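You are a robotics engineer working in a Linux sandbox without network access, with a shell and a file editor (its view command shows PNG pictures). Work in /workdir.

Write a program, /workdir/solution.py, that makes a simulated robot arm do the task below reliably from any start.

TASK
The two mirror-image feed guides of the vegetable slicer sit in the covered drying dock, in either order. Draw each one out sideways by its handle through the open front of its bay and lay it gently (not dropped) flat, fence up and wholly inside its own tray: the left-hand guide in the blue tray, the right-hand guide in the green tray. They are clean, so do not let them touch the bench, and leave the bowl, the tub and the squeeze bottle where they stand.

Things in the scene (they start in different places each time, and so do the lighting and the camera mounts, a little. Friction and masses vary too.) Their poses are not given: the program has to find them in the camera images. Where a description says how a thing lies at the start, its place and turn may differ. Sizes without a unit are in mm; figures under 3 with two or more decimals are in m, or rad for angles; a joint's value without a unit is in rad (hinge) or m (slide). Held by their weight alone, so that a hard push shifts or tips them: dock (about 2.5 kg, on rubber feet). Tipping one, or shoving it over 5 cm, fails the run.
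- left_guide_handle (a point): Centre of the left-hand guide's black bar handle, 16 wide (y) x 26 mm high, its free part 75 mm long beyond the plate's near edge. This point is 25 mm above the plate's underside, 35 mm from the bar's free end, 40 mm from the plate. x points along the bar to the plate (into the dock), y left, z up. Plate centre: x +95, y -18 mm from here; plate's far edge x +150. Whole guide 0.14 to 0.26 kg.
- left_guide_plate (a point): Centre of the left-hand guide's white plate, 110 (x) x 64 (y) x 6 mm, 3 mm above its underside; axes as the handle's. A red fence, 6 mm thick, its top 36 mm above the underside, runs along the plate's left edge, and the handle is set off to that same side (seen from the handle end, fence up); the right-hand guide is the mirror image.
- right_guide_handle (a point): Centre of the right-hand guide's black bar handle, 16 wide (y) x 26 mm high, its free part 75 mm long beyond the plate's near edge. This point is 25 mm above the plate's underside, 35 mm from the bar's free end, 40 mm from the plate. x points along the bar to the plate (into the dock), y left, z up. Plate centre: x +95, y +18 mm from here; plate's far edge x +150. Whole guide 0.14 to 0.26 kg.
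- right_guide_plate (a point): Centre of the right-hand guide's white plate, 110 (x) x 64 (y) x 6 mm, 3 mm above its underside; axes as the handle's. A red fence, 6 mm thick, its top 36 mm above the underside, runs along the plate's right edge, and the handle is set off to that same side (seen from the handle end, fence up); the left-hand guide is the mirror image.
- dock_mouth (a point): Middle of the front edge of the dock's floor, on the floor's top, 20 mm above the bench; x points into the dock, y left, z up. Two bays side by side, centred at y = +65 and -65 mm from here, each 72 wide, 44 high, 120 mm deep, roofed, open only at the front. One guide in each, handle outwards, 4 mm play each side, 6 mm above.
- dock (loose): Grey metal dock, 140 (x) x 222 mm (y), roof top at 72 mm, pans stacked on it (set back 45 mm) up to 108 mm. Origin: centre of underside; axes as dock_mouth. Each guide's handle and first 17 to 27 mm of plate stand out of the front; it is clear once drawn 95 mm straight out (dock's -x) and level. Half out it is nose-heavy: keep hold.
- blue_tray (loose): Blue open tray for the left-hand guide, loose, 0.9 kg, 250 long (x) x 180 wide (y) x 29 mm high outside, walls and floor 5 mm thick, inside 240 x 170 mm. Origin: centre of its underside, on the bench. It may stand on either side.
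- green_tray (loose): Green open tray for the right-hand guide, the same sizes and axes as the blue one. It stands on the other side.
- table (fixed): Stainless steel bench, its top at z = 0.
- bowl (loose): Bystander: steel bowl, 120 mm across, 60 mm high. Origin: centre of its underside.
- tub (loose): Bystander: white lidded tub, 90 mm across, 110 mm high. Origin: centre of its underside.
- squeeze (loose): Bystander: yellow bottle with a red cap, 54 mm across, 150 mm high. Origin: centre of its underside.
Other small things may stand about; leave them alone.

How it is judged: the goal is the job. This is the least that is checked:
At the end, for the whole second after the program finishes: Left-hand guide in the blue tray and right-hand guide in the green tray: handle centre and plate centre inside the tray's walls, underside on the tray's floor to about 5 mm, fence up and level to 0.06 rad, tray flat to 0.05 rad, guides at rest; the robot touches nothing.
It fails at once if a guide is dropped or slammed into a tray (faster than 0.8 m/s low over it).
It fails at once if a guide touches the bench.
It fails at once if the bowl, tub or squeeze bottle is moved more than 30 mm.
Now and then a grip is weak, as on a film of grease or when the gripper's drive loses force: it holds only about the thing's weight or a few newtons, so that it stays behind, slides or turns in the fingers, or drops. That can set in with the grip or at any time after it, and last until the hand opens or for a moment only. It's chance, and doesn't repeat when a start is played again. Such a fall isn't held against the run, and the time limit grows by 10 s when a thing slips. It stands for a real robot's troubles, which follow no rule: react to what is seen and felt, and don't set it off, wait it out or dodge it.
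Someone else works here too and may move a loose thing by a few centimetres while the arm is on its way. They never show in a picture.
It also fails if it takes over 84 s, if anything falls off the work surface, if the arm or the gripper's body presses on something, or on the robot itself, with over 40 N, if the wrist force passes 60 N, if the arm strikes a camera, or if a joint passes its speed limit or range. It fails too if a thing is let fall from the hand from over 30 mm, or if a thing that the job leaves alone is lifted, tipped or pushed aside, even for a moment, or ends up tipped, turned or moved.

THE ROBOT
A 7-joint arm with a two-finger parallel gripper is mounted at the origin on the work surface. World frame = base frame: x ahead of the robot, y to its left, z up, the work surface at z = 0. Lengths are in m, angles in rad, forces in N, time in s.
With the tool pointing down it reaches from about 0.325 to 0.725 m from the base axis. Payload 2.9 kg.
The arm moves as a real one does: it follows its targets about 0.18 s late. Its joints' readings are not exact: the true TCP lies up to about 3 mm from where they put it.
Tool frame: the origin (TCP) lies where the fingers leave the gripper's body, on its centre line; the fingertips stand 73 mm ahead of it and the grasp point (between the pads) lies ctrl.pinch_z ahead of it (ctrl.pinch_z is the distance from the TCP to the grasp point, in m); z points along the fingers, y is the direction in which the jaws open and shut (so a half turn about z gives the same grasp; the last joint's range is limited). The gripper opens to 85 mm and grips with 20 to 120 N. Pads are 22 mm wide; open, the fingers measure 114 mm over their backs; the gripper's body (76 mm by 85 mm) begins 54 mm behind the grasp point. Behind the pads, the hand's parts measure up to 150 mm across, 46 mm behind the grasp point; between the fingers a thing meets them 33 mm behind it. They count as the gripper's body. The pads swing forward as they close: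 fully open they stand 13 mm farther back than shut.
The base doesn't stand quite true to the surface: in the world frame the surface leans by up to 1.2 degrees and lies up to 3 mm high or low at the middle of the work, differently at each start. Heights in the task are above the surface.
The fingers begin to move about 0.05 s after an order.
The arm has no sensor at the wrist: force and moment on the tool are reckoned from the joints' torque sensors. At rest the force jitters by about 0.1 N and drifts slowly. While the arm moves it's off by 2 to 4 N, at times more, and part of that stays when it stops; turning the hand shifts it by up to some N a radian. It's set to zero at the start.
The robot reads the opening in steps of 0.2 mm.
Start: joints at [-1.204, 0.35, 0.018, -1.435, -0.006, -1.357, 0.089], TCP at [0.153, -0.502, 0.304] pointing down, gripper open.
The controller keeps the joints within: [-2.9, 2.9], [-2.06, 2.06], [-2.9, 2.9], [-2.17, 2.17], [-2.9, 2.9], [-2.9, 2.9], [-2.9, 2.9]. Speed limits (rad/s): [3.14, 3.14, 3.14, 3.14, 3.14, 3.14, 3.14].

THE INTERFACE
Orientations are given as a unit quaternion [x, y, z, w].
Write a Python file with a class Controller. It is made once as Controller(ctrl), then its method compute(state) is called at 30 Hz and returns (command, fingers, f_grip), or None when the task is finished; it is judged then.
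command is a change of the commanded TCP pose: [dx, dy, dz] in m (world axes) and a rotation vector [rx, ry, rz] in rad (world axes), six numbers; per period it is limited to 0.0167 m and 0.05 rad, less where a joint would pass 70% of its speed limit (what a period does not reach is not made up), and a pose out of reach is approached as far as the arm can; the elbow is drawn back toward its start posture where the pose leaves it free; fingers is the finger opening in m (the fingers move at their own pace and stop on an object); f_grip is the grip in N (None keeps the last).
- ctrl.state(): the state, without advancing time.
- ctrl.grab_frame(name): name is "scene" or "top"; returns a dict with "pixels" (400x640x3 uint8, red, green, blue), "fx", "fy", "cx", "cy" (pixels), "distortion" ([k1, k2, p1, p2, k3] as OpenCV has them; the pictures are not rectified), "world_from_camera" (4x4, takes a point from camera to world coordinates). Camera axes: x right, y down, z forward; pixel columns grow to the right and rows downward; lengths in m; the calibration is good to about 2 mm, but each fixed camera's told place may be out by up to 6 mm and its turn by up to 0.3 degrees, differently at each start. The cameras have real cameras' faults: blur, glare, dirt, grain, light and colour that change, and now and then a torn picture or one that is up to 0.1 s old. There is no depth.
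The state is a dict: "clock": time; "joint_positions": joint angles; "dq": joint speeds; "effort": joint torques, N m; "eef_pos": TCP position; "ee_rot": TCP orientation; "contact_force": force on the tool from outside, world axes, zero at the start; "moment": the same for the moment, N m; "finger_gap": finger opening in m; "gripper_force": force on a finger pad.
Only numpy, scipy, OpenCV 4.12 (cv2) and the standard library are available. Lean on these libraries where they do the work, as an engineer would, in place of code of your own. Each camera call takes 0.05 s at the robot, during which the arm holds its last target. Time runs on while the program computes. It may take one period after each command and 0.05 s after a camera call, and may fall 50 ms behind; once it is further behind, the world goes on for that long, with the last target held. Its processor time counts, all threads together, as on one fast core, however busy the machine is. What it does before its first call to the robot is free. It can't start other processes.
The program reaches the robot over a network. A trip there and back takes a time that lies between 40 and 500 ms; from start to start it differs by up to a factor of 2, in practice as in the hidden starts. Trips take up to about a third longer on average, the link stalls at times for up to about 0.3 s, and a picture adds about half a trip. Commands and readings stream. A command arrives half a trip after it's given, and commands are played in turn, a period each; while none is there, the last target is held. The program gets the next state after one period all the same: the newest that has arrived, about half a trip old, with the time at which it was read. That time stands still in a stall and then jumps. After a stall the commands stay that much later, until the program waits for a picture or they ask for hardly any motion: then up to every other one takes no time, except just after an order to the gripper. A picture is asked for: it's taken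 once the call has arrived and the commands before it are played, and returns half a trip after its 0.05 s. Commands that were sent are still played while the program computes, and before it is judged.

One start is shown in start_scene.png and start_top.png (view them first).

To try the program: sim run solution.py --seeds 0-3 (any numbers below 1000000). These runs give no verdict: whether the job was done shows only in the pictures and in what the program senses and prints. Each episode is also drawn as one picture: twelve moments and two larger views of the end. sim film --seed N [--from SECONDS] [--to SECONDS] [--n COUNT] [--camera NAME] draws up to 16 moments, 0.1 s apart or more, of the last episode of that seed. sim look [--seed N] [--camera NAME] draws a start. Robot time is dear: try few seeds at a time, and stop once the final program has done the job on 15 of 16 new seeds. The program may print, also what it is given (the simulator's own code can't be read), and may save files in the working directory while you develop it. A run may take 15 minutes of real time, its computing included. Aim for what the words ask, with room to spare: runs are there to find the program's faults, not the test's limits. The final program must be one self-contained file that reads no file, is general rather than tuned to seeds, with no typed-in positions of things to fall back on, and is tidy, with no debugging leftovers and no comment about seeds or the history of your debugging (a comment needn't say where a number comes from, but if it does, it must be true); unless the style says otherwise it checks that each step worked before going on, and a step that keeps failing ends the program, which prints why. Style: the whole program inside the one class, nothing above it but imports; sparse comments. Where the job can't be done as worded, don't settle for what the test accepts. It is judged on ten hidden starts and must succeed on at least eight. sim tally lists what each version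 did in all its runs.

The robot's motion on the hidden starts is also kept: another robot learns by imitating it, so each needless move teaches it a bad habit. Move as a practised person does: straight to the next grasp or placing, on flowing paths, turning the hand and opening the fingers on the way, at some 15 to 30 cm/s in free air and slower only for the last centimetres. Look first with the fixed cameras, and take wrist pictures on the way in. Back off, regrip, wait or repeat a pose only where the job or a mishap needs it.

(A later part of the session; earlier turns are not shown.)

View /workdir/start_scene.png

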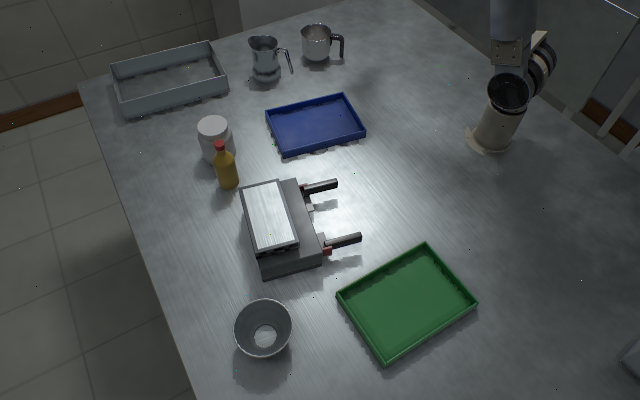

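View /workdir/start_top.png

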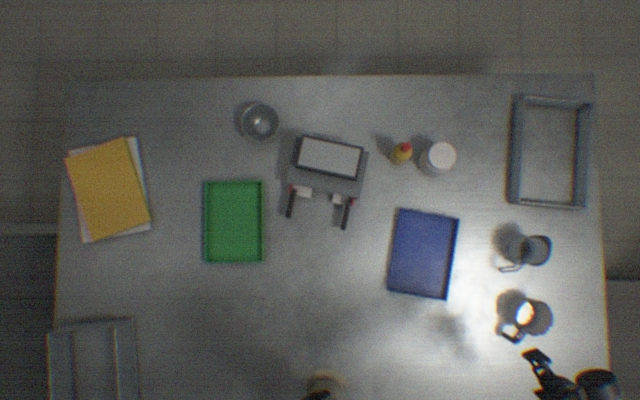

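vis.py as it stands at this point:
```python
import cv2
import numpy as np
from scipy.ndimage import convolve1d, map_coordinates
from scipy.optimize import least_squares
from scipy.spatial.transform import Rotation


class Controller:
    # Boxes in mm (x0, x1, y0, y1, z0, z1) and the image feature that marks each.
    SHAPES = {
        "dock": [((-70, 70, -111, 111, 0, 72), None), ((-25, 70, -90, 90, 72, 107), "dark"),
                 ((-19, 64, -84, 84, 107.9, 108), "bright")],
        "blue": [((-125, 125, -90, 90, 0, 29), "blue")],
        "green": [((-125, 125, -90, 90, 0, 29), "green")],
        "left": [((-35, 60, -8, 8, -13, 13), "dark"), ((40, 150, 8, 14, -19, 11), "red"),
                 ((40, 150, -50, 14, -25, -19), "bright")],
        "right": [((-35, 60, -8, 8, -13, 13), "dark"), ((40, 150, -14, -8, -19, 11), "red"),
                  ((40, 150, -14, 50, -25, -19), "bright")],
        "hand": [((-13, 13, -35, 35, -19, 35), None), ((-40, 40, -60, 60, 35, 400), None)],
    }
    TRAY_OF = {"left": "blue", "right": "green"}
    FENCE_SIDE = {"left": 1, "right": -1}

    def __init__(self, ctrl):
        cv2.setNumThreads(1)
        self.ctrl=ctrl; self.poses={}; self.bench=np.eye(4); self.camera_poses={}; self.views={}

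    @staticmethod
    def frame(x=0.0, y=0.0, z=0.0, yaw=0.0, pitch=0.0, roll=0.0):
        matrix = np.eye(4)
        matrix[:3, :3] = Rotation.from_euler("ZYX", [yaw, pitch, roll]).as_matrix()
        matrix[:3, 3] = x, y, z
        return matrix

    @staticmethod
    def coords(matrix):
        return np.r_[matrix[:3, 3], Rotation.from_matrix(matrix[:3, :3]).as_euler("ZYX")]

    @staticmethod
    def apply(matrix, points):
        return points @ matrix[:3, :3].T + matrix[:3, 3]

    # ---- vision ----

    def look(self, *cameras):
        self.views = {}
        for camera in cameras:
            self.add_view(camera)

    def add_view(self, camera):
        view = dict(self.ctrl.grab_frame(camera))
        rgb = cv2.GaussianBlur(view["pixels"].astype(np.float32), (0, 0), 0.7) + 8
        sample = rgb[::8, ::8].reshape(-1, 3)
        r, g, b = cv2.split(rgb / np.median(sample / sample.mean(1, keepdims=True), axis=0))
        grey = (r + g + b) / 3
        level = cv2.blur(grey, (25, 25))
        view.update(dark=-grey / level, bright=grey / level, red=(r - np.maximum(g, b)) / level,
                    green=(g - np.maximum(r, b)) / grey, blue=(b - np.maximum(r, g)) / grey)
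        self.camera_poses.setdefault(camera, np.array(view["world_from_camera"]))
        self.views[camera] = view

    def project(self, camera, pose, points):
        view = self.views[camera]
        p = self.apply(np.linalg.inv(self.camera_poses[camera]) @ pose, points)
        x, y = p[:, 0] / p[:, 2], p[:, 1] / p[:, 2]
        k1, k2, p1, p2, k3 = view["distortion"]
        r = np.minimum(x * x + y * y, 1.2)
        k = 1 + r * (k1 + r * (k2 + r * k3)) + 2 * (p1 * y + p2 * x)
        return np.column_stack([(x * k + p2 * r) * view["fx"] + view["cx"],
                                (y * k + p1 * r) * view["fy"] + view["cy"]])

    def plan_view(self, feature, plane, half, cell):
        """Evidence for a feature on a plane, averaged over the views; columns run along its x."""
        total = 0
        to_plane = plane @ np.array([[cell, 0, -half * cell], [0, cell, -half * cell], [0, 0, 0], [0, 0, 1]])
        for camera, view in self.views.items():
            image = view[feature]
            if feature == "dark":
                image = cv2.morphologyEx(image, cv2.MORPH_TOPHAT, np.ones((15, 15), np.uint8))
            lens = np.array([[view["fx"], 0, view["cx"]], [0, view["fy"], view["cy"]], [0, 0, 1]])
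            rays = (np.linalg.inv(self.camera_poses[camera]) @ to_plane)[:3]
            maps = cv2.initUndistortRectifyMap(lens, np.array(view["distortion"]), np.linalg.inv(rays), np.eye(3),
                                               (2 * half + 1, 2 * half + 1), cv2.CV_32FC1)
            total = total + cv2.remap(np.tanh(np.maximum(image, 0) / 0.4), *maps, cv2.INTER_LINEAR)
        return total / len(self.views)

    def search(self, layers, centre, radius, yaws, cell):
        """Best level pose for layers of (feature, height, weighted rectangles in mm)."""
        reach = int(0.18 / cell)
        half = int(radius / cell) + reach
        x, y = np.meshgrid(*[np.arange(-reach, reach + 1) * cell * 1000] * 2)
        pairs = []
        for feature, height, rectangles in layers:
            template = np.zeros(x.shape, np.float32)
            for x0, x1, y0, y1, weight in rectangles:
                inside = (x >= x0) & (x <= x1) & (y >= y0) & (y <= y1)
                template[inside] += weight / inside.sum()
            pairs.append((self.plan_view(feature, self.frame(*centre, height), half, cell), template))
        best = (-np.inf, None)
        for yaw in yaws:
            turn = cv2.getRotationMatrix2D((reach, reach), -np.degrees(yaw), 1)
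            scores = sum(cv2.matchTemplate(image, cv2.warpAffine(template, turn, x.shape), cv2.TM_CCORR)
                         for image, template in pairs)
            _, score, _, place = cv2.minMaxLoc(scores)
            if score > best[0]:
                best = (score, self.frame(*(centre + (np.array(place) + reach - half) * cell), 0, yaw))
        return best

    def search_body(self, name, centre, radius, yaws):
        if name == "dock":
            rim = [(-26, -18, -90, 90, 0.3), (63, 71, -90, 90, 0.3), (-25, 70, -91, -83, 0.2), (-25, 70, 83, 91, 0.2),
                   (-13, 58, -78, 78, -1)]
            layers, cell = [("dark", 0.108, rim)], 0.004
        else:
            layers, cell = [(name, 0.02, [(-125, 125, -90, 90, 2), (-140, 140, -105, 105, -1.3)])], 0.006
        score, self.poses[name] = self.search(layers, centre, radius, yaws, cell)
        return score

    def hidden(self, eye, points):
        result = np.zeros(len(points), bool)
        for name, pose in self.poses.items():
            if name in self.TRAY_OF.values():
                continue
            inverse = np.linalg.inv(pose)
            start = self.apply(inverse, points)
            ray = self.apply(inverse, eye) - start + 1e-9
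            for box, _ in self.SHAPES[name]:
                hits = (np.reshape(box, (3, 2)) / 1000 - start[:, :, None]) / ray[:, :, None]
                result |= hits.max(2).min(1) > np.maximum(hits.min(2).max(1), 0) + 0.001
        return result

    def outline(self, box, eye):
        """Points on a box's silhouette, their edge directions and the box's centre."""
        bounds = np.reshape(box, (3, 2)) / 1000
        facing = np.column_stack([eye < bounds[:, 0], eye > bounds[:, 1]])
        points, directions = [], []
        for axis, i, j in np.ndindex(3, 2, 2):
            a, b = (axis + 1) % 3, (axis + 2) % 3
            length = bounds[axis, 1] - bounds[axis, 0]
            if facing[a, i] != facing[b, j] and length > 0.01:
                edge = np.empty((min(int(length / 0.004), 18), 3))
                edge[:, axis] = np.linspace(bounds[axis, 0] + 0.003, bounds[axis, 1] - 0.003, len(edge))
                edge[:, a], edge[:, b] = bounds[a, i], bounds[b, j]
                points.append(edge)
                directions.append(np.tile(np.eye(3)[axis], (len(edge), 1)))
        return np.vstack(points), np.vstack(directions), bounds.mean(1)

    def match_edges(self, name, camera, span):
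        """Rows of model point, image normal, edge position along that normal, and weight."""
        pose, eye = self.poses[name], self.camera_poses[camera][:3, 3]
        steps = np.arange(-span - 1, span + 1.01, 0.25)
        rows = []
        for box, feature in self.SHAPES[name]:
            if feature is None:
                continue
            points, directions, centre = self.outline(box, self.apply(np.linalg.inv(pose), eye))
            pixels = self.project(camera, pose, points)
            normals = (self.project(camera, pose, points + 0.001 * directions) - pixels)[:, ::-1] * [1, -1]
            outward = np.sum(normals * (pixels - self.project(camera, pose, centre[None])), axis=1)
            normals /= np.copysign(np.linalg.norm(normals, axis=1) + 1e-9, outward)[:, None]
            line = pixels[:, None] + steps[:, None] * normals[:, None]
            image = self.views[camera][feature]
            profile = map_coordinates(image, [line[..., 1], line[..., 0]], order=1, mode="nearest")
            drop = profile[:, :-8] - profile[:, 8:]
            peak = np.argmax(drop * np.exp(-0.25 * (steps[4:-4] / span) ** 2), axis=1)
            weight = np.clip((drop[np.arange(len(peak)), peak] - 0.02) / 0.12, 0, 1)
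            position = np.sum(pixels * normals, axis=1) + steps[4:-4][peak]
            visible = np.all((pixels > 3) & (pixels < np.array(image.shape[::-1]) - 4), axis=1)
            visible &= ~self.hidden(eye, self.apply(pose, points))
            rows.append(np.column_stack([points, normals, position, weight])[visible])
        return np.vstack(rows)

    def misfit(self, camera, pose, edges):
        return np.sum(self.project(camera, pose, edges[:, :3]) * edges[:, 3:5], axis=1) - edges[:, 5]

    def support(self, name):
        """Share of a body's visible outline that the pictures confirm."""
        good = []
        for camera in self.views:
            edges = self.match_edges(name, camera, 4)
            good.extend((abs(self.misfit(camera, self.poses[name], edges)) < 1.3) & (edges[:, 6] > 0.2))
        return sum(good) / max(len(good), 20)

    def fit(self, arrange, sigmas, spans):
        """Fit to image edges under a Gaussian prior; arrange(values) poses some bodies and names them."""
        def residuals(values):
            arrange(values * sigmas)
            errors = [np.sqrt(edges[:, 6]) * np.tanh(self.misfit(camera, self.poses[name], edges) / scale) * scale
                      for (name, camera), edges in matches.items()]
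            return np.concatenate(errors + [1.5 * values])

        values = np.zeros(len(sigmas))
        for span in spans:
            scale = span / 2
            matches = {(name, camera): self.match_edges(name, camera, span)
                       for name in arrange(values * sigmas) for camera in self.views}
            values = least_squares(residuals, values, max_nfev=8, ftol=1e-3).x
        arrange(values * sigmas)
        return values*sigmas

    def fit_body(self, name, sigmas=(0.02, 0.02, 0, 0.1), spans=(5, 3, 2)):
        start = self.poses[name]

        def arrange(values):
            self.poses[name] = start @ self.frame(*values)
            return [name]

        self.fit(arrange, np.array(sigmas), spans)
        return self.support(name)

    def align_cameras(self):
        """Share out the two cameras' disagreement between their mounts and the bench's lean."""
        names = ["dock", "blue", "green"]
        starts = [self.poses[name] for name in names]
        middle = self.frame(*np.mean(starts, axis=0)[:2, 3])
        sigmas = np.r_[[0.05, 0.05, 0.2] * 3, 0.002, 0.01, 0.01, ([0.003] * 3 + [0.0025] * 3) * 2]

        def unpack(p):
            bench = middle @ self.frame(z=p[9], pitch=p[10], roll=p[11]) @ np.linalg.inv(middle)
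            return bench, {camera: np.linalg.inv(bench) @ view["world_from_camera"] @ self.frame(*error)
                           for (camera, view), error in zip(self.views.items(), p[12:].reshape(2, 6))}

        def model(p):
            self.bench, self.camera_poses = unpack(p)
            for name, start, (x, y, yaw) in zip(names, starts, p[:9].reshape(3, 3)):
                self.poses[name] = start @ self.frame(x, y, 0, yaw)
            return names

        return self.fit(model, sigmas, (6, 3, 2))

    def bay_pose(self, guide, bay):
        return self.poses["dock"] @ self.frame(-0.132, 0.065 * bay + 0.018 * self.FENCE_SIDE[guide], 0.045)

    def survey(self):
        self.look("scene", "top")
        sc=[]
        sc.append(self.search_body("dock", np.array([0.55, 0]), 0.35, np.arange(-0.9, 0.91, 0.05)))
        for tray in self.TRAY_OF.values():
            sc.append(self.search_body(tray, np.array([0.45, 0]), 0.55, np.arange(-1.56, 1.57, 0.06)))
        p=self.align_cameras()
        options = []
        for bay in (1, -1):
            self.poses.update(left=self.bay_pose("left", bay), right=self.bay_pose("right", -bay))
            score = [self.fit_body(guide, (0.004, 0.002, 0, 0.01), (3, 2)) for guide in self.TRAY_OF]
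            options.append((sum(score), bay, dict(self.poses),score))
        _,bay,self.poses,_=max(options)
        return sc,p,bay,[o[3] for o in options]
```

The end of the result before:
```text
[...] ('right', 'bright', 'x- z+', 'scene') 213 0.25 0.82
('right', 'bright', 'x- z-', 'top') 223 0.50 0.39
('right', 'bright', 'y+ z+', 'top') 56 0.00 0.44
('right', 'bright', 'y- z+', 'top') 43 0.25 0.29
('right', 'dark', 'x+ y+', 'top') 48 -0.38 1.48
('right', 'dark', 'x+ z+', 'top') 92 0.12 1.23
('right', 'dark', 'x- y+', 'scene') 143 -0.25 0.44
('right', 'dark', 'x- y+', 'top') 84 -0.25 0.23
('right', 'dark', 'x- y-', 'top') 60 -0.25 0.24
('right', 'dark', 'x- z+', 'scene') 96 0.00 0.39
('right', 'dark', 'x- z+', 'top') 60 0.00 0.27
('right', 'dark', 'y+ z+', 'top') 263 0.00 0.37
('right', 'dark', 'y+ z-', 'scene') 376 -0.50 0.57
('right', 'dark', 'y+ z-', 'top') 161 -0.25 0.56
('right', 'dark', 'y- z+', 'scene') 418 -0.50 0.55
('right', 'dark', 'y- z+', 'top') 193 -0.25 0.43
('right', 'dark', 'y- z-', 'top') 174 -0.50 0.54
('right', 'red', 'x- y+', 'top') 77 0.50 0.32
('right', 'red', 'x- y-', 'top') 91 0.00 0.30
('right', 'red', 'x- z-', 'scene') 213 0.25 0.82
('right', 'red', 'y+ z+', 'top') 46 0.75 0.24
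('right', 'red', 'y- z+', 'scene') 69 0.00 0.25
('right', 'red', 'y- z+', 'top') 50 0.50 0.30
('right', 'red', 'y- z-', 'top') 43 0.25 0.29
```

```bash
cd /workdir; sed -i 's/(-125, 125, -90, 90, 0, 29)/(-124, 124, -89, 89, 0, 29)/; s/(-19, 64, -84, 84, 107.9, 108)/(-18, 63, -83, 83, 107.9, 108)/; s/(-25, 70, -90, 90, 72, 107)/(-25, 70, -91, 91, 74, 108)/' vis.py; OMP_NUM_THREADS=1 python3 t2.py | head -24 | cut -c 24-
cat > try1.py <<'E'
import sys,pickle,time
sys.path.insert(0,'/workdir')
E
sed 's/^class Controller/class V/' vis.py >> try1.py; cat >> try1.py <<'E'

class Controller(V):
    def __init__(s,ctrl):
        super().__init__(ctrl); s.script=s.run(); s.log=[]; s.pics=[]; s.tag=''
        s.tool=s.frame(z=ctrl.pinch_z,roll=np.pi); s.opening=.085; s.grip=20
    def compute(s,st):
        s.state=st; r=next(s.script,None)
        s.log.append((s.tag,st,s.goal.copy(),s.coords(s.hand()),s.opening))
        if r is None:
            p='data/log_%d.pkl'%time.time_ns(); print(p); pickle.dump(dict(log=s.log,pics=s.pics,cams=s.camera_poses,bench=s.bench),open(p,'wb'))
        return r
    def snap(s):
        s.look('scene','top'); s.pics.append((s.tag,{k:{a:b for a,b in v.items() if a not in('dark','bright','red','green','blue')} for k,v in s.views.items()},dict(s.poses),s.goal.copy()))
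    def tcp(s):
        m=s.frame(*s.state['eef_pos']); m[:3,:3]=Rotation.from_quat(s.state['ee_rot']).as_matrix(); return m
    def hand(s): return np.linalg.inv(s.bench)@s.tcp()@np.linalg.inv(s.tool)
    def step(s):
        t=s.bench@s.frame(*s.goal)@s.tool
        c=np.r_[t[:3,3]-s.sent[:3,3],Rotation.from_matrix(t[:3,:3]@s.sent[:3,:3].T).as_rotvec()]; s.sent=t
        return c,s.opening,s.grip
    def move(s,*legs):
        pts=[s.goal]
        for pose,v in legs:
            e=s.coords(pose); d=e-pts[-1]
            n=int(np.ceil(30*max(np.linalg.norm(d[:3])/v,np.linalg.norm(d[3:])/1.0,.01)))
            pts.extend(np.linspace(pts[-1],e,n+1)[1:])
        w=np.hanning(13); w/=w.sum()
        for s.goal in convolve1d(np.pad(pts,((4,5),(0,0)),'edge'),w,axis=0,mode='nearest'): yield s.step()
    def wait(s,n):
        for _ in range(n): yield s.step()
    def run(s):
        print(s.survey()); s.sent=s.tcp(); s.goal=s.coords(s.hand()); F=s.frame
        for g in sorted(s.TRAY_OF,key=lambda g:s.poses[g][1,3]):
            G=s.poses[g]@F(.018,0,.005); s.opening=.05; s.tag='approach'; s.grip=20
            yield from s.move((G@F(-.02,z=.09),.27),(G@F(z=.05),.15)); s.snap()
            s.tag='down'; yield from s.move((G,.1))
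            s.tag='close'; yield from s.wait(8); s.opening=0; yield from s.wait(25); s.grip=80; yield from s.wait(8)
            s.tag='draw'; yield from s.move((G@F(-.005,0,.003),.03),(G@F(-.11,0,.003),.08)); s.snap(); yield from s.wait(10)
            P=s.poses[s.TRAY_OF[g]]@F(-.0575+.018,.018*s.FENCE_SIDE[g],.035)
            s.tag='carry'; yield from s.move((G@F(-.115,0,.06),.15),(P@F(z=.07),.25),(P@F(z=.04),.15)); s.snap()
            s.tag='lower'; yield from s.move((P@F(z=.012),.08),(P@F(z=-.003),.02)); yield from s.wait(12); s.snap()
            s.tag='open'; s.opening=.05; yield from s.wait(15)
            s.tag='up'; yield from s.move((P@F(z=.1),.2))
        s.snap()
E
cat > go.sh <<'E'
sim run $1 --seeds $2 | awk '/^seed/{s=$2; sub(":","",s)} /data\/log_/{system("mv "$1" data/l"s".pkl"); next} {print}'
E
sh go.sh try1.py 1-3; ls pics
```

```text
 [1.   0.99 0.94] -1 [0.16 0.13 0.9  0.81] [-1.   0.1  1.2  1.   0.4  3.5] [ 0 -2 19  0  1 -1 -1 -1 -1  1  1  0  1  2 -1]
 [0.94 0.92 0.79] -1 [0.12 0.06 0.93 0.95] [-0.7  0.2 -1.6 -2.5 -0.   4.3] [-2 12  4  3 -1 -3  1  1  0  2 -2 -3  0  2  1]
 [0.93 0.95 0.91] -1 [0.24 0.18 0.96 0.97] [-3.1 -0.6 -1.3  0.1 -0.2  2.8] [ -2 -10  19  -2   0  -3  -1  -2   2   0   2  -1   2   0  -2]
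 [0.97 0.96 0.88] -1 [0.21 0.15 0.96 0.88] [ 2.2 -0.5  0.9 -2.8  0.5  3.8] [ -2 -12  10   0  -2  -3  -2   0   3   0   0   1   1   0   0]
 [0.95 0.97 0.83] -1 [0.12 0.1  0.94 0.89] [ 2.2 -0.1  1.  -0.4  0.2  3.7] [ 0  7 -2  0  3  3  1  0 -2  0  0 -5 -1 -1  0]
 [0.97 0.94 0.73] 1 [0.93 0.89 0.09 0.17] [-4.7  0.6  0.5 -5.1 -0.1  1.4] [-1  3 15  1  0 -1  2  2  0  1  0 -2 -2  2  0]
 [0.99 0.96 0.75] 1 [0.97 0.94 0.11 0.19] [ 1.8  0.7  1.  -0.6 -0.9  0.6] [-1  5  9  1  1  1  0 -1  0  1 -1 -3  1  0  0]
 [0.93 0.97 0.99] -1 [0.22 0.23 0.88 0.81] [ 3.4  0.6  3.1 -1.3  0.9  3.5] [ 1 -5 14 -1  1  0  0 -1  2  0  1  1  1 -1  0]
 [0.95 0.95 0.78] 1 [0.94 0.84 0.14 0.12] [ 1.6  1.1  2.8 -3.2  0.1 -1. ] [-2 -1 -4  2 -2 -3 -1  0  1  1 -1 -1  2  1  1]
 [0.99 0.96 0.97] 1 [0.91 0.95 0.14 0.26] [ 1.   0.7  2.5 -6.3 -0.4  2.7] [-2  7 -1 -1  0 -6  1 -1  0  2  3 -1 -1  1 -3]
] [0.94 0.97 0.78] -1 [0.09 0.1  0.9  0.98] [-2.5 -0.5 -1.7 -1.2  0.3  0.4] [ 0  3 14  1  0  2  0 -1  1 -1 -1 -2  1 -1  1]
] [0.93 0.97 0.73] 1 [0.79 0.78 0.07 0.1 ] [-3.1  0.  -0.2  2.1  0.7 -0.2] [ -3 -16  -3   2  -1  -3   0   2   2   2  -1  -4   0   0   0]
] [0.93 0.99 0.84] -1 [0.31 0.08 0.82 0.9 ] [ 3.6 -0.3 -0.6 -1.4 -0.2  2.3] [ -4 -18  -3   2   0  -5  -2   0   1   4   0  -4   3   2   0]
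] [0.88 0.98 0.78] -1 [0.11 0.23 0.95 0.92] [ 2.1 -0.   2.3 -5.1  0.2  2. ] [-1  3  7 -1  1 -4  0 -1 -2  2  3 -1  0  3 -3]
] [0.89 0.96 0.99] 1 [0.93 0.81 0.16 0.14] [ 1.6  0.4  1.   0.9 -1.3  2.3] [-2 -7  1  0 -1 -4 -2 -1  2  1  1  0  2  1  0]
] [0.81 0.89 0.77] 1 [0.93 0.83 0.06 0.11] [ 0.5  0.5 -0.6 -1.3 -0.3  1.2] [ -3 -12  19  -1  -2  -5  -1  -1   3   1   1  -1   1   0  -1]
] [0.94 1.   0.56] -1 [0.24 0.17 0.81 0.86] [-4.8  0.2 -0.9  0.1 -0.1  2. ] [-2  2 -4  1 -3  0 -1 -1  2 -2 -2 -3  2 -2  1]
] [0.94 0.87 0.99] 1 [0.85 0.9  0.1  0.23] [-3.3  0.9  0.6  0.5 -0.6  3.3] [-1 -8 11  3  0  0  0  1  2  2 -2 -1  1  0  2]
] [0.95 1.   0.9 ] 1 [0.99 0.97 0.08 0.18] [ 3.3  0.3 -1.3 -1.  -0.8  1.9] [ -2 -15   9   0  -1  -1  -1  -1   2   1   0  -3   1   0  -1]
] [0.92 1.   0.91] 1 [0.69 0.86 0.24 0.28] [-2.7  0.4  2.1 -1.5 -0.2  1.8] [-2 -8 14 -1  1 -3  0 -1  0  2  2 -4  0  1 -2]
] [0.88 0.92 0.73] 1 [0.84 0.91 0.11 0.11] [-1.6  1.1  2.3  0.4 -0.5 -0.1] [ -1 -19 -11   0   0  -2  -4  -2   1   1   0  -1   4   0  -1]
] [0.88 0.99 0.85] 1 [0.86 0.85 0.09 0.12] [ 0.8  0.5  0.   3.9 -1.3  0.1] [ 0  7 -3  0  2 -1  0 -1 -2  2  1  0  0  1 -1]
] [0.9  0.92 0.87] 1 [0.93 0.86 0.08 0.15] [-0.4  0.2  3.6 -4.8 -0.1  1.8] [-2  7 -6 -1 -2 -3  0  0  1  0  1  0  0  0 -1]
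] [0.85 0.98 0.88] -1 [0.28 0.17 0.9  0.93] [1.5 0.8 2.3 1.7 0.7 0.4] [-1 -9 -5 -1  0 -3 -1 -1  2  1  2  0  1 -1 -1]
seed 1: ran (30.76 s, 0.26 s of it while the program computed)
  peaks (forces smoothed over 0.04 s; joint_speed as a share of its limit): {'wrist_N': 30.58, 'joint_speed': 0.32}
  printed:
    ([0.3832630217075348, 0.7725459933280945, 0.6662874221801758], array([-6.00471207e-03, -4.53410451e-03, -1.05465946e-02,  4.29740487e-03,
           -3.30952695e-03, -2.44332410e-02,  2.28796377e-03,  2.71653729e-03,
           -1.80638317e-02, -2.40264231e-03,  1.17400851e-02,  3.61663340e-03,
            2.60355536e-03, -9.72954690e-04, -2.55924695e-03,  5.41322847e-04,
            1.24317154e-03,  1.27305241e-04,  2.08379410e-03, -2.04723437e-03,
           -2.60771982e-03, -3.03351840e-05,  1.66381900e-03,  1.22699135e-03]), -1, [[np.float64(0.12162162162162163), np.float64(0.06293706293706294)], [np.float64(0.9300699300699301), np.float64(0.9513888888888888)]])
seed 2: ran (31.52 s, 0.28 s of it while the program computed)
  peaks (forces smoothed over 0.04 s; joint_speed as a share of its limit): {'wrist_N': 54.18, 'joint_speed': 0.32}; upsets: ['blue_tray was moved 19 mm at 10.9 s']
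  printed:
    ([0.6463948488235474, 0.7872426509857178, 0.7343076467514038], array([ 0.00079123, -0.00257998,  0.02104043, -0.00347095, -0.00426848,
            0.00826949,  0.00014579, -0.00787279, -0.00059287, -0.00154006,
           -0.01015365,  0.01908081, -0.0018441 , -0.00025433, -0.00257213,
           -0.00137663, -0.00248205,  0.00186074,  0.00018907,  0.00221574,
           -0.00145296,  0.00188742, -0.00010807, -0.00161669]), -1, [[np.float64(0.23943661971830985), np.float64(0.18181818181818182)], [np.float64(0.958041958041958), np.float64(0.971830985915493)]])
seed 3: ran (29.19 s, 0.24 s of it while the program computed)
  peaks (forces smoothed over 0.04 s; joint_speed as a share of its limit): {'wrist_N': 19.64, 'joint_speed': 0.71}; upsets: ['blue_tray was moved 25 mm at 1.8 s']
  printed:
    ([0.6246671080589294, 0.7906736135482788, 0.773256778717041], array([-3.22831854e-03, -3.57342083e-03, -1.17901670e-02, -3.88862294e-03,
           -6.98991896e-03,  2.93016434e-02,  9.63280703e-04, -1.21600383e-03,
           -2.17227142e-02, -1.55133723e-03, -1.24293156e-02,  1.03641317e-02,
           -3.02219662e-04, -2.47287692e-03, -3.49494067e-03, -1.65601493e-03,
           -3.68562381e-04,  2.59922406e-03,  5.36059916e-05,  3.59769063e-04,
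            7.72010545e-04,  1.37396844e-03,  2.09039364e-04, -1.49122342e-05]), -1, [[np.float64(0.2127659574468085), np.float64(0.14516129032258066)], [np.float64(0.9596774193548387), np.float64(0.8848920863309353)]])
seed 1 drawn, picture: /workdir/pics/film_27_1.png
seed 2 drawn, picture: /workdir/pics/film_27_2.png
seed 3 drawn, picture: /workdir/pics/film_27_3.png
3 run
film_27_1.png
film_27_2.png
film_27_3.png
Exception ignored on flushing sys.stdout:
BrokenPipeError: [Errno 32] Broken pipe
```

View /workdir/pics/film_27_2.png

```bash
cd /workdir; cat > plot.py <<'E'
import pickle,cv2,numpy as np,sys
from scipy.spatial.transform import Rotation as R
d=pickle.load(open(f'data/l{sys.argv[1]}.pkl','rb')); L=d['log']
if len(sys.argv)>2: L=[l for l in L if float(sys.argv[2])<=l[1]['clock']<=float(sys.argv[3])]
t=np.array([l[1]['clock'] for l in L]); G=np.array([l[2] for l in L]); H=np.array([l[3] for l in L])
rz=R.from_euler('z',-H[:,3:4])
g=lambda k:np.array([l[1][k] for l in L])
P=[('z goal/hand mm',np.c_[G[:,2],H[:,2]]*1e3,(20,140)),('hand-goal mm',rz.apply((H-G)[:,:3])*1e3,(-10,10)),('ypr err mrad',(H-G)[:,3:]*1e3,(-30,30)),('F',rz.apply(g('contact_force')),(-20,20)),('M',rz.apply(g('moment')),(-1,1)),('gap,gripF,cmd',np.c_[g('finger_gap')*1e3,g('gripper_force'),[l[4]*1e3 for l in L]],(0,100))]
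W=1800;h=200;im=np.full((h*len(P)+20,W,3),255,'u1'); X=(t-t[0])/(t[-1]-t[0])*(W-50)+40
for i,(n,v,(a,b)) in enumerate(P):
    for q in np.linspace(a,b,5):
        y=int(i*h+h-5-(q-a)/(b-a)*(h-20)); cv2.line(im,(40,y),(W,y),(215,)*3); cv2.putText(im,'%g'%q,(0,y),0,.4,0)
    for j in range(v.shape[1]): cv2.polylines(im,[np.c_[X,i*h+h-5-(np.clip(v[:,j],a,b)-a)/(b-a)*(h-20)].astype('i4')],False,[(0,0,255),(0,160,0),(255,0,0)][j],1,16)
    cv2.putText(im,n,(50,i*h+35),0,.5,0)
for k in range(1,len(L)):
    if L[k][0]!=L[k-1][0]: cv2.line(im,(int(X[k]),0),(int(X[k]),h*6),(170,)*3); cv2.putText(im,L[k][0],(int(X[k]),12),0,.4,0)
    if int(t[k])!=int(t[k-1]): cv2.putText(im,str(int(t[k])),(int(X[k]),h*6+14),0,.4,0)
cv2.imwrite(f'p{sys.argv[1]}.png',im)
E
for i in 1 2 3; do python3 plot.py $i; done
```

View /workdir/p2.png

View /workdir/p3.png

View /workdir/p1.png

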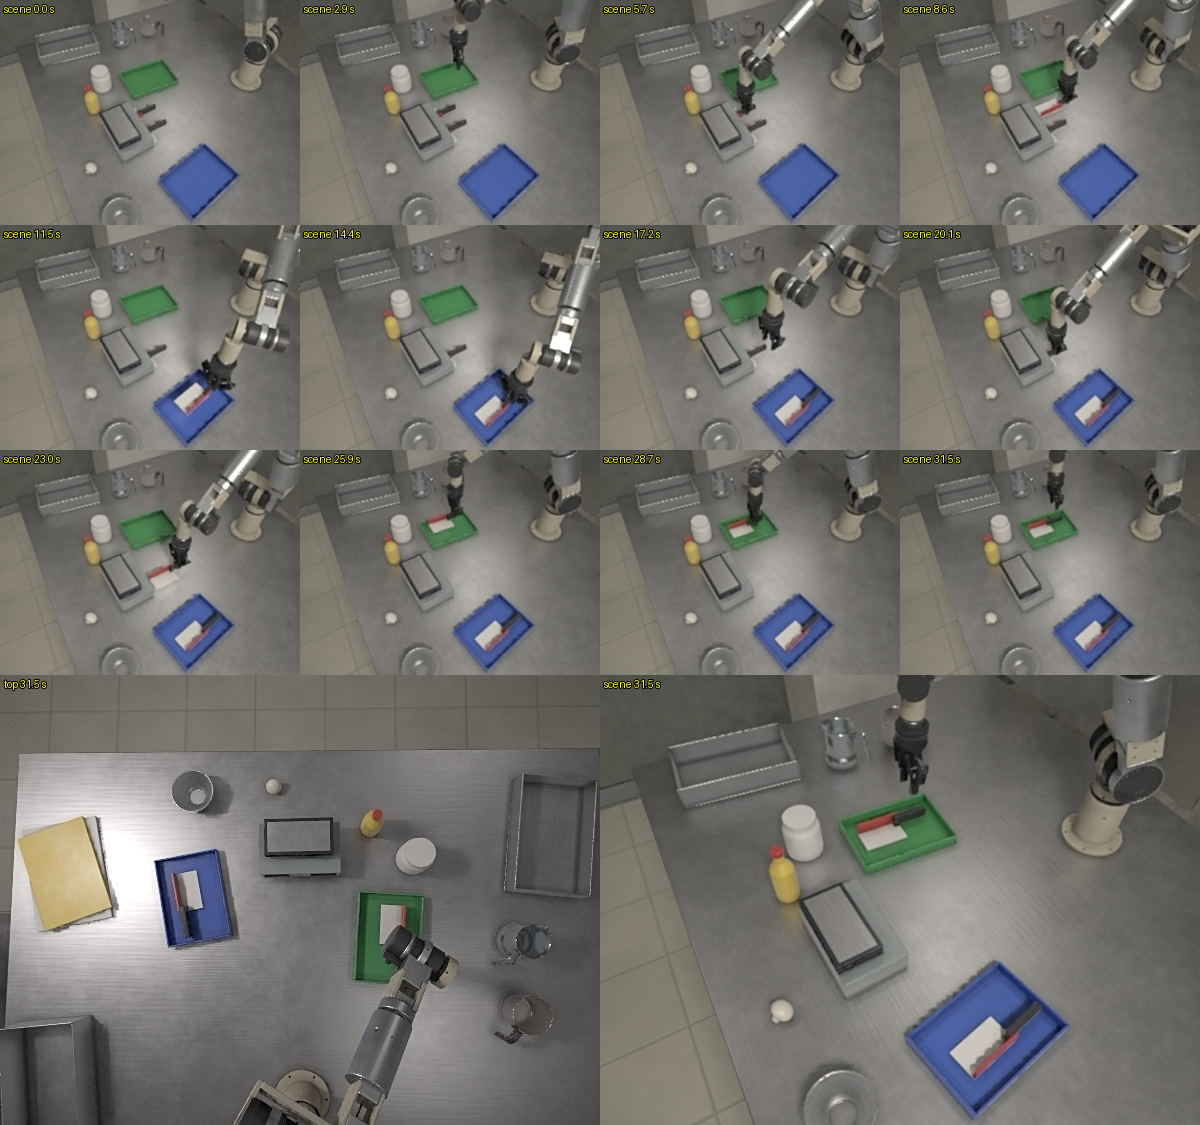

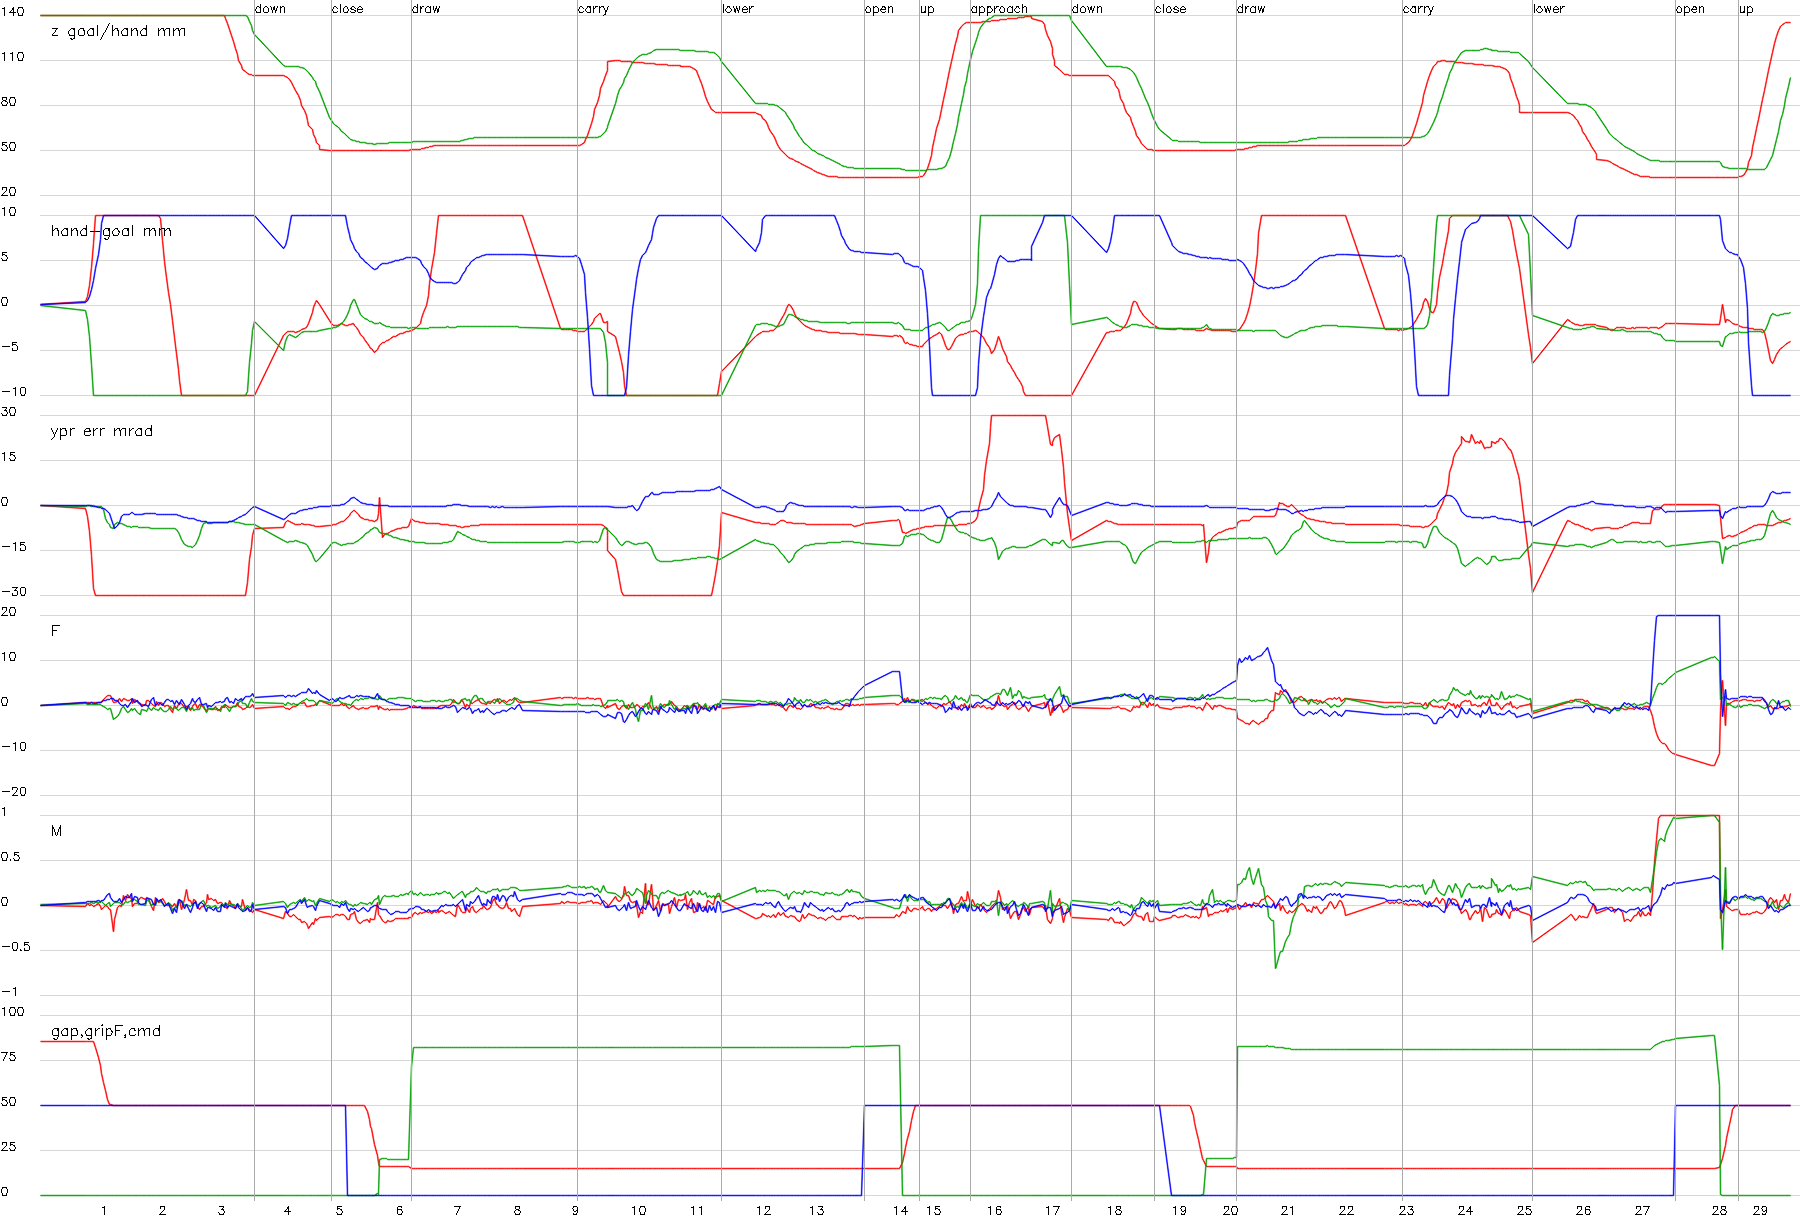

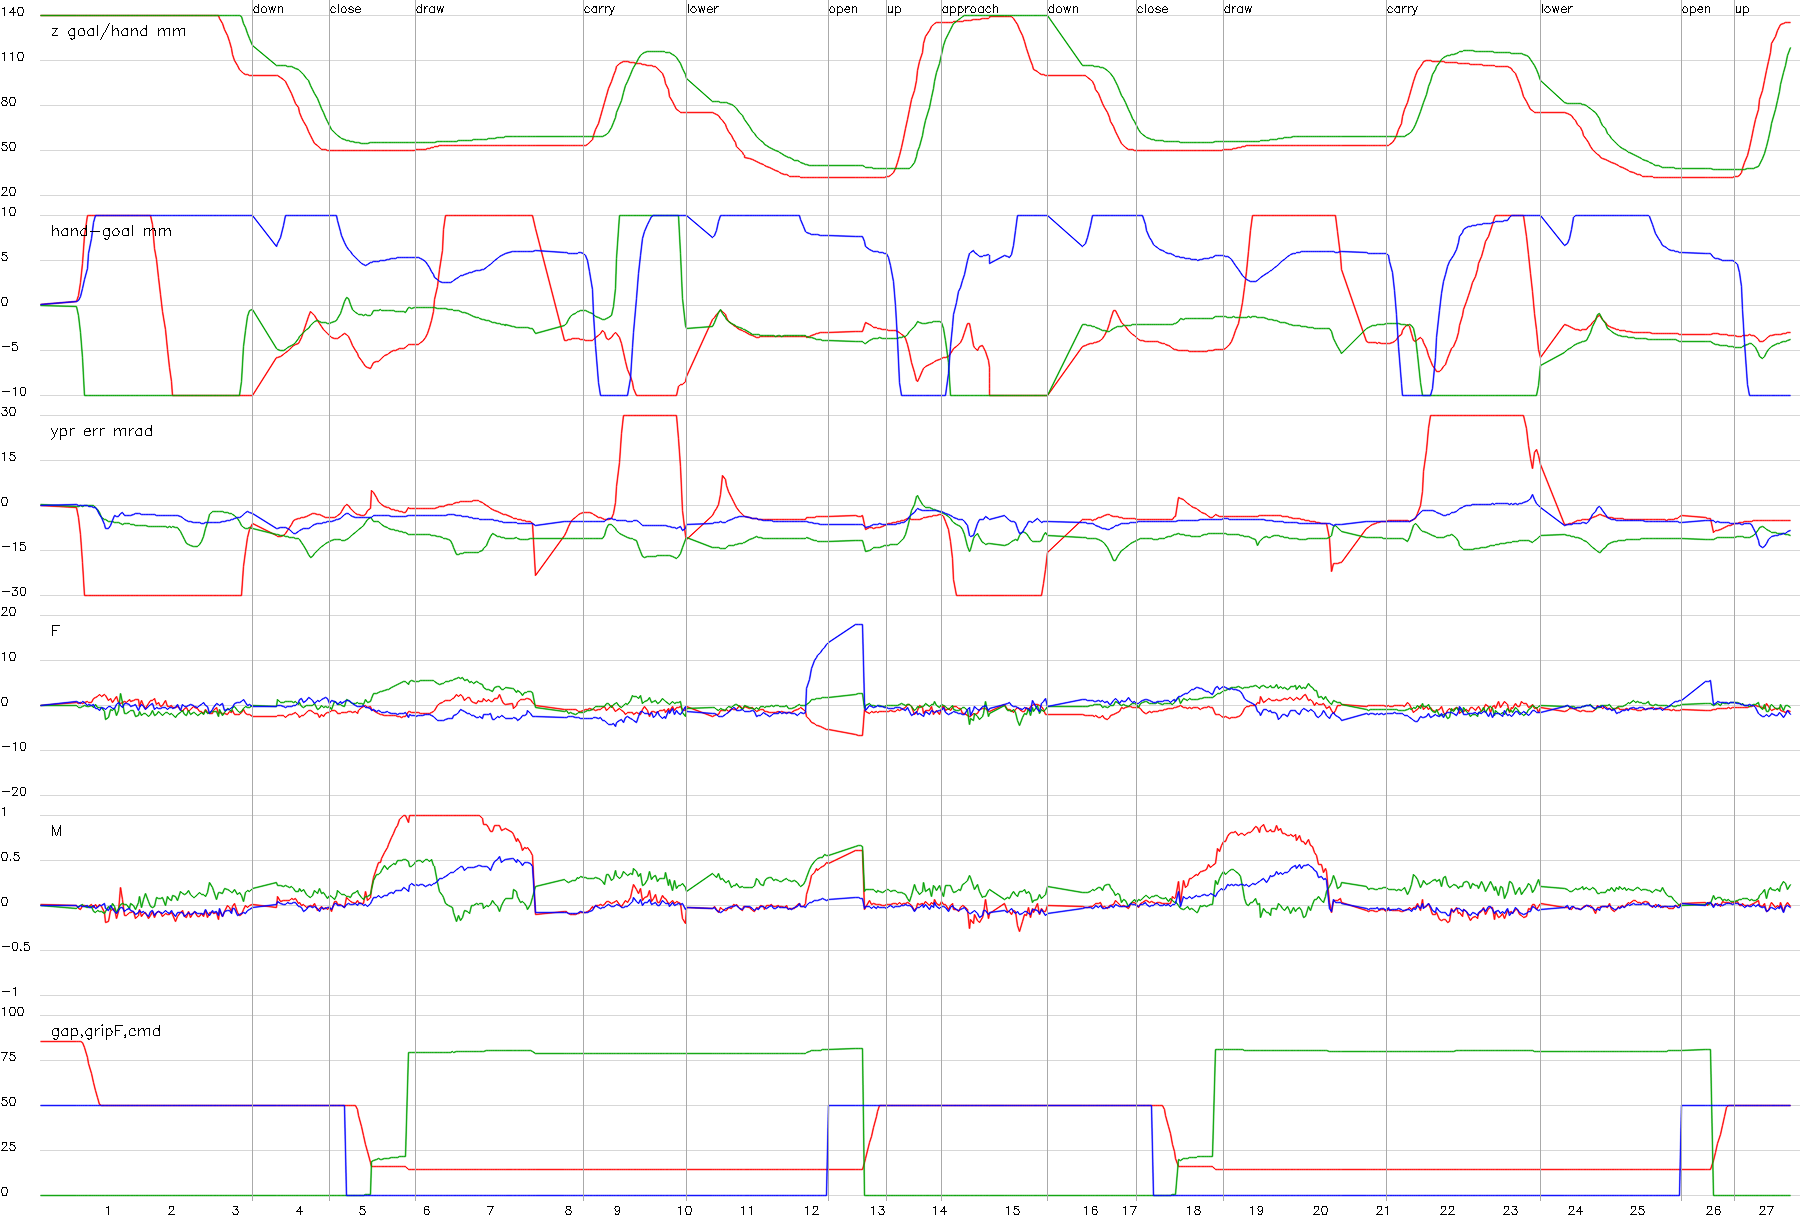

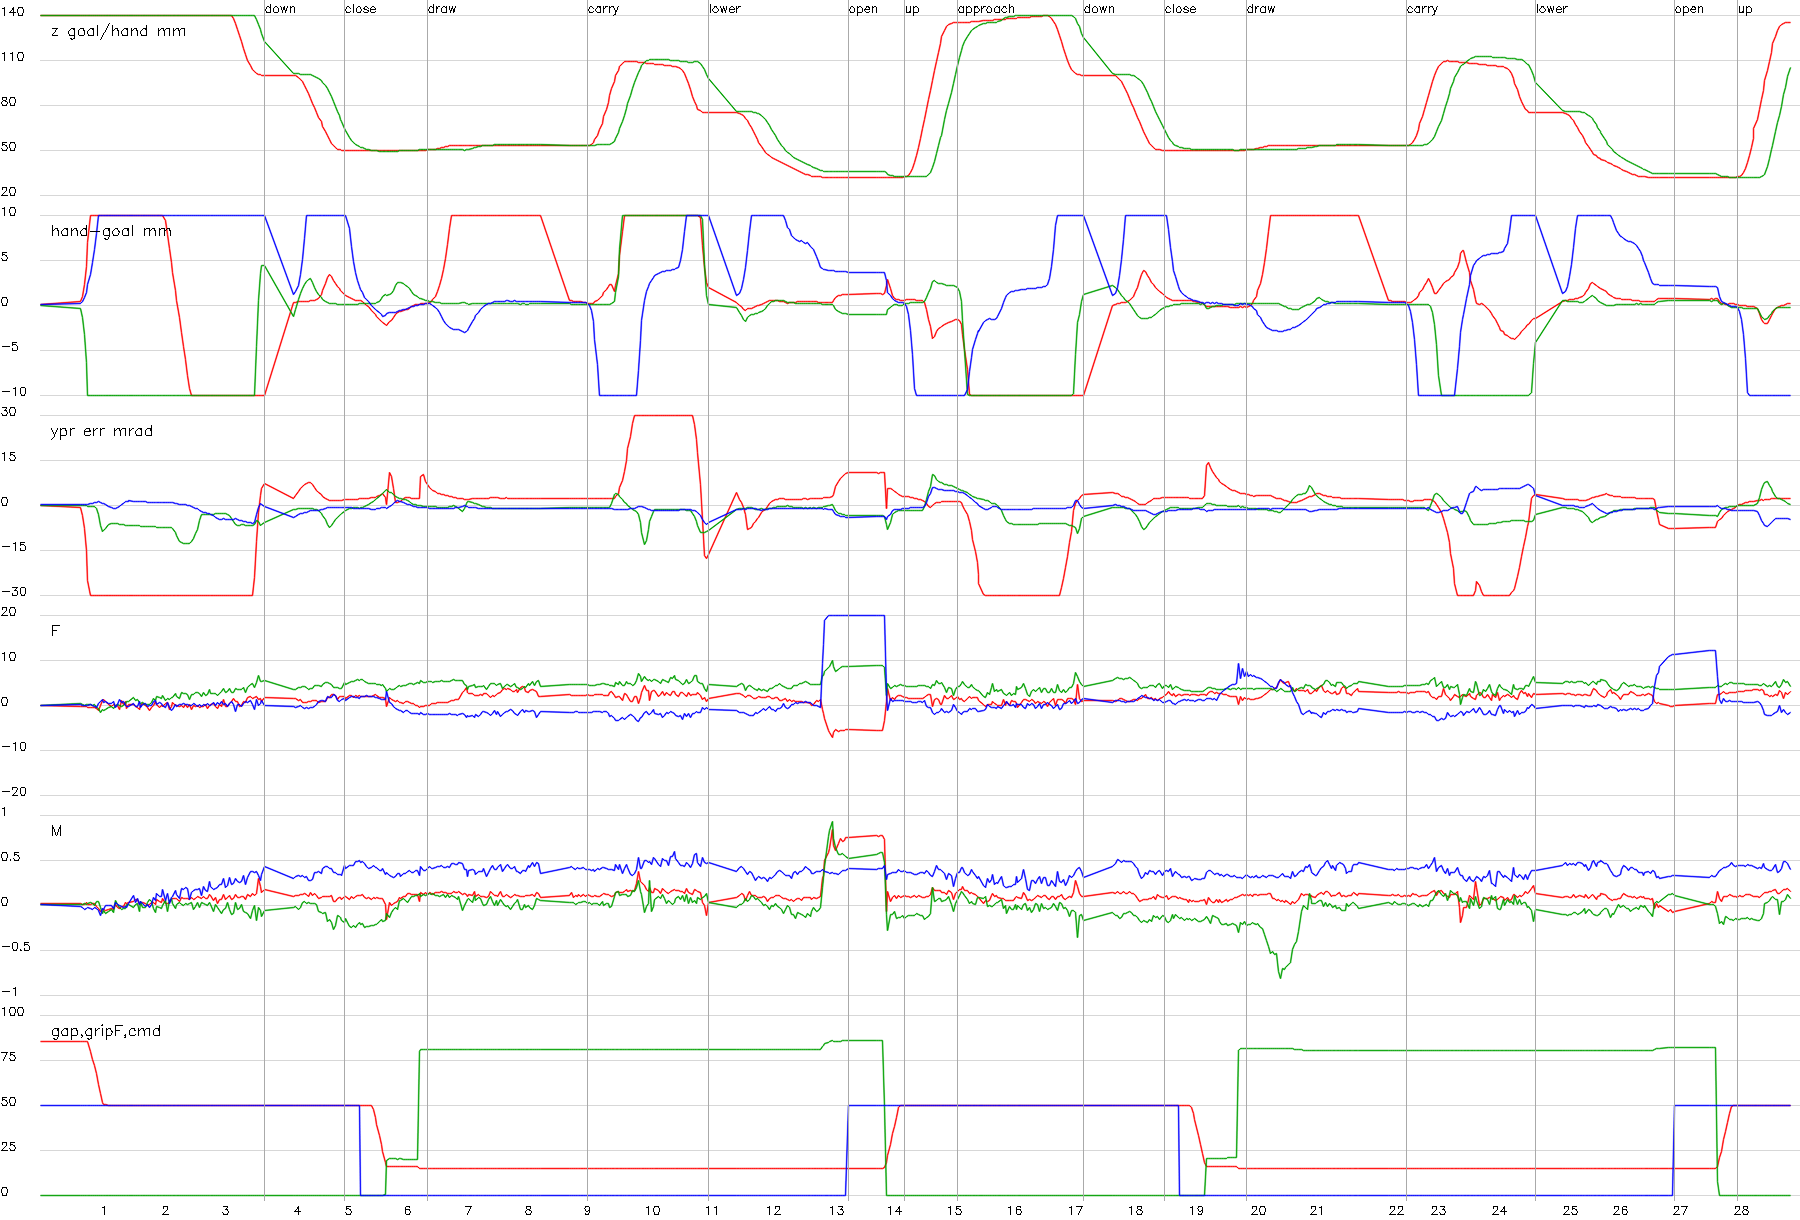

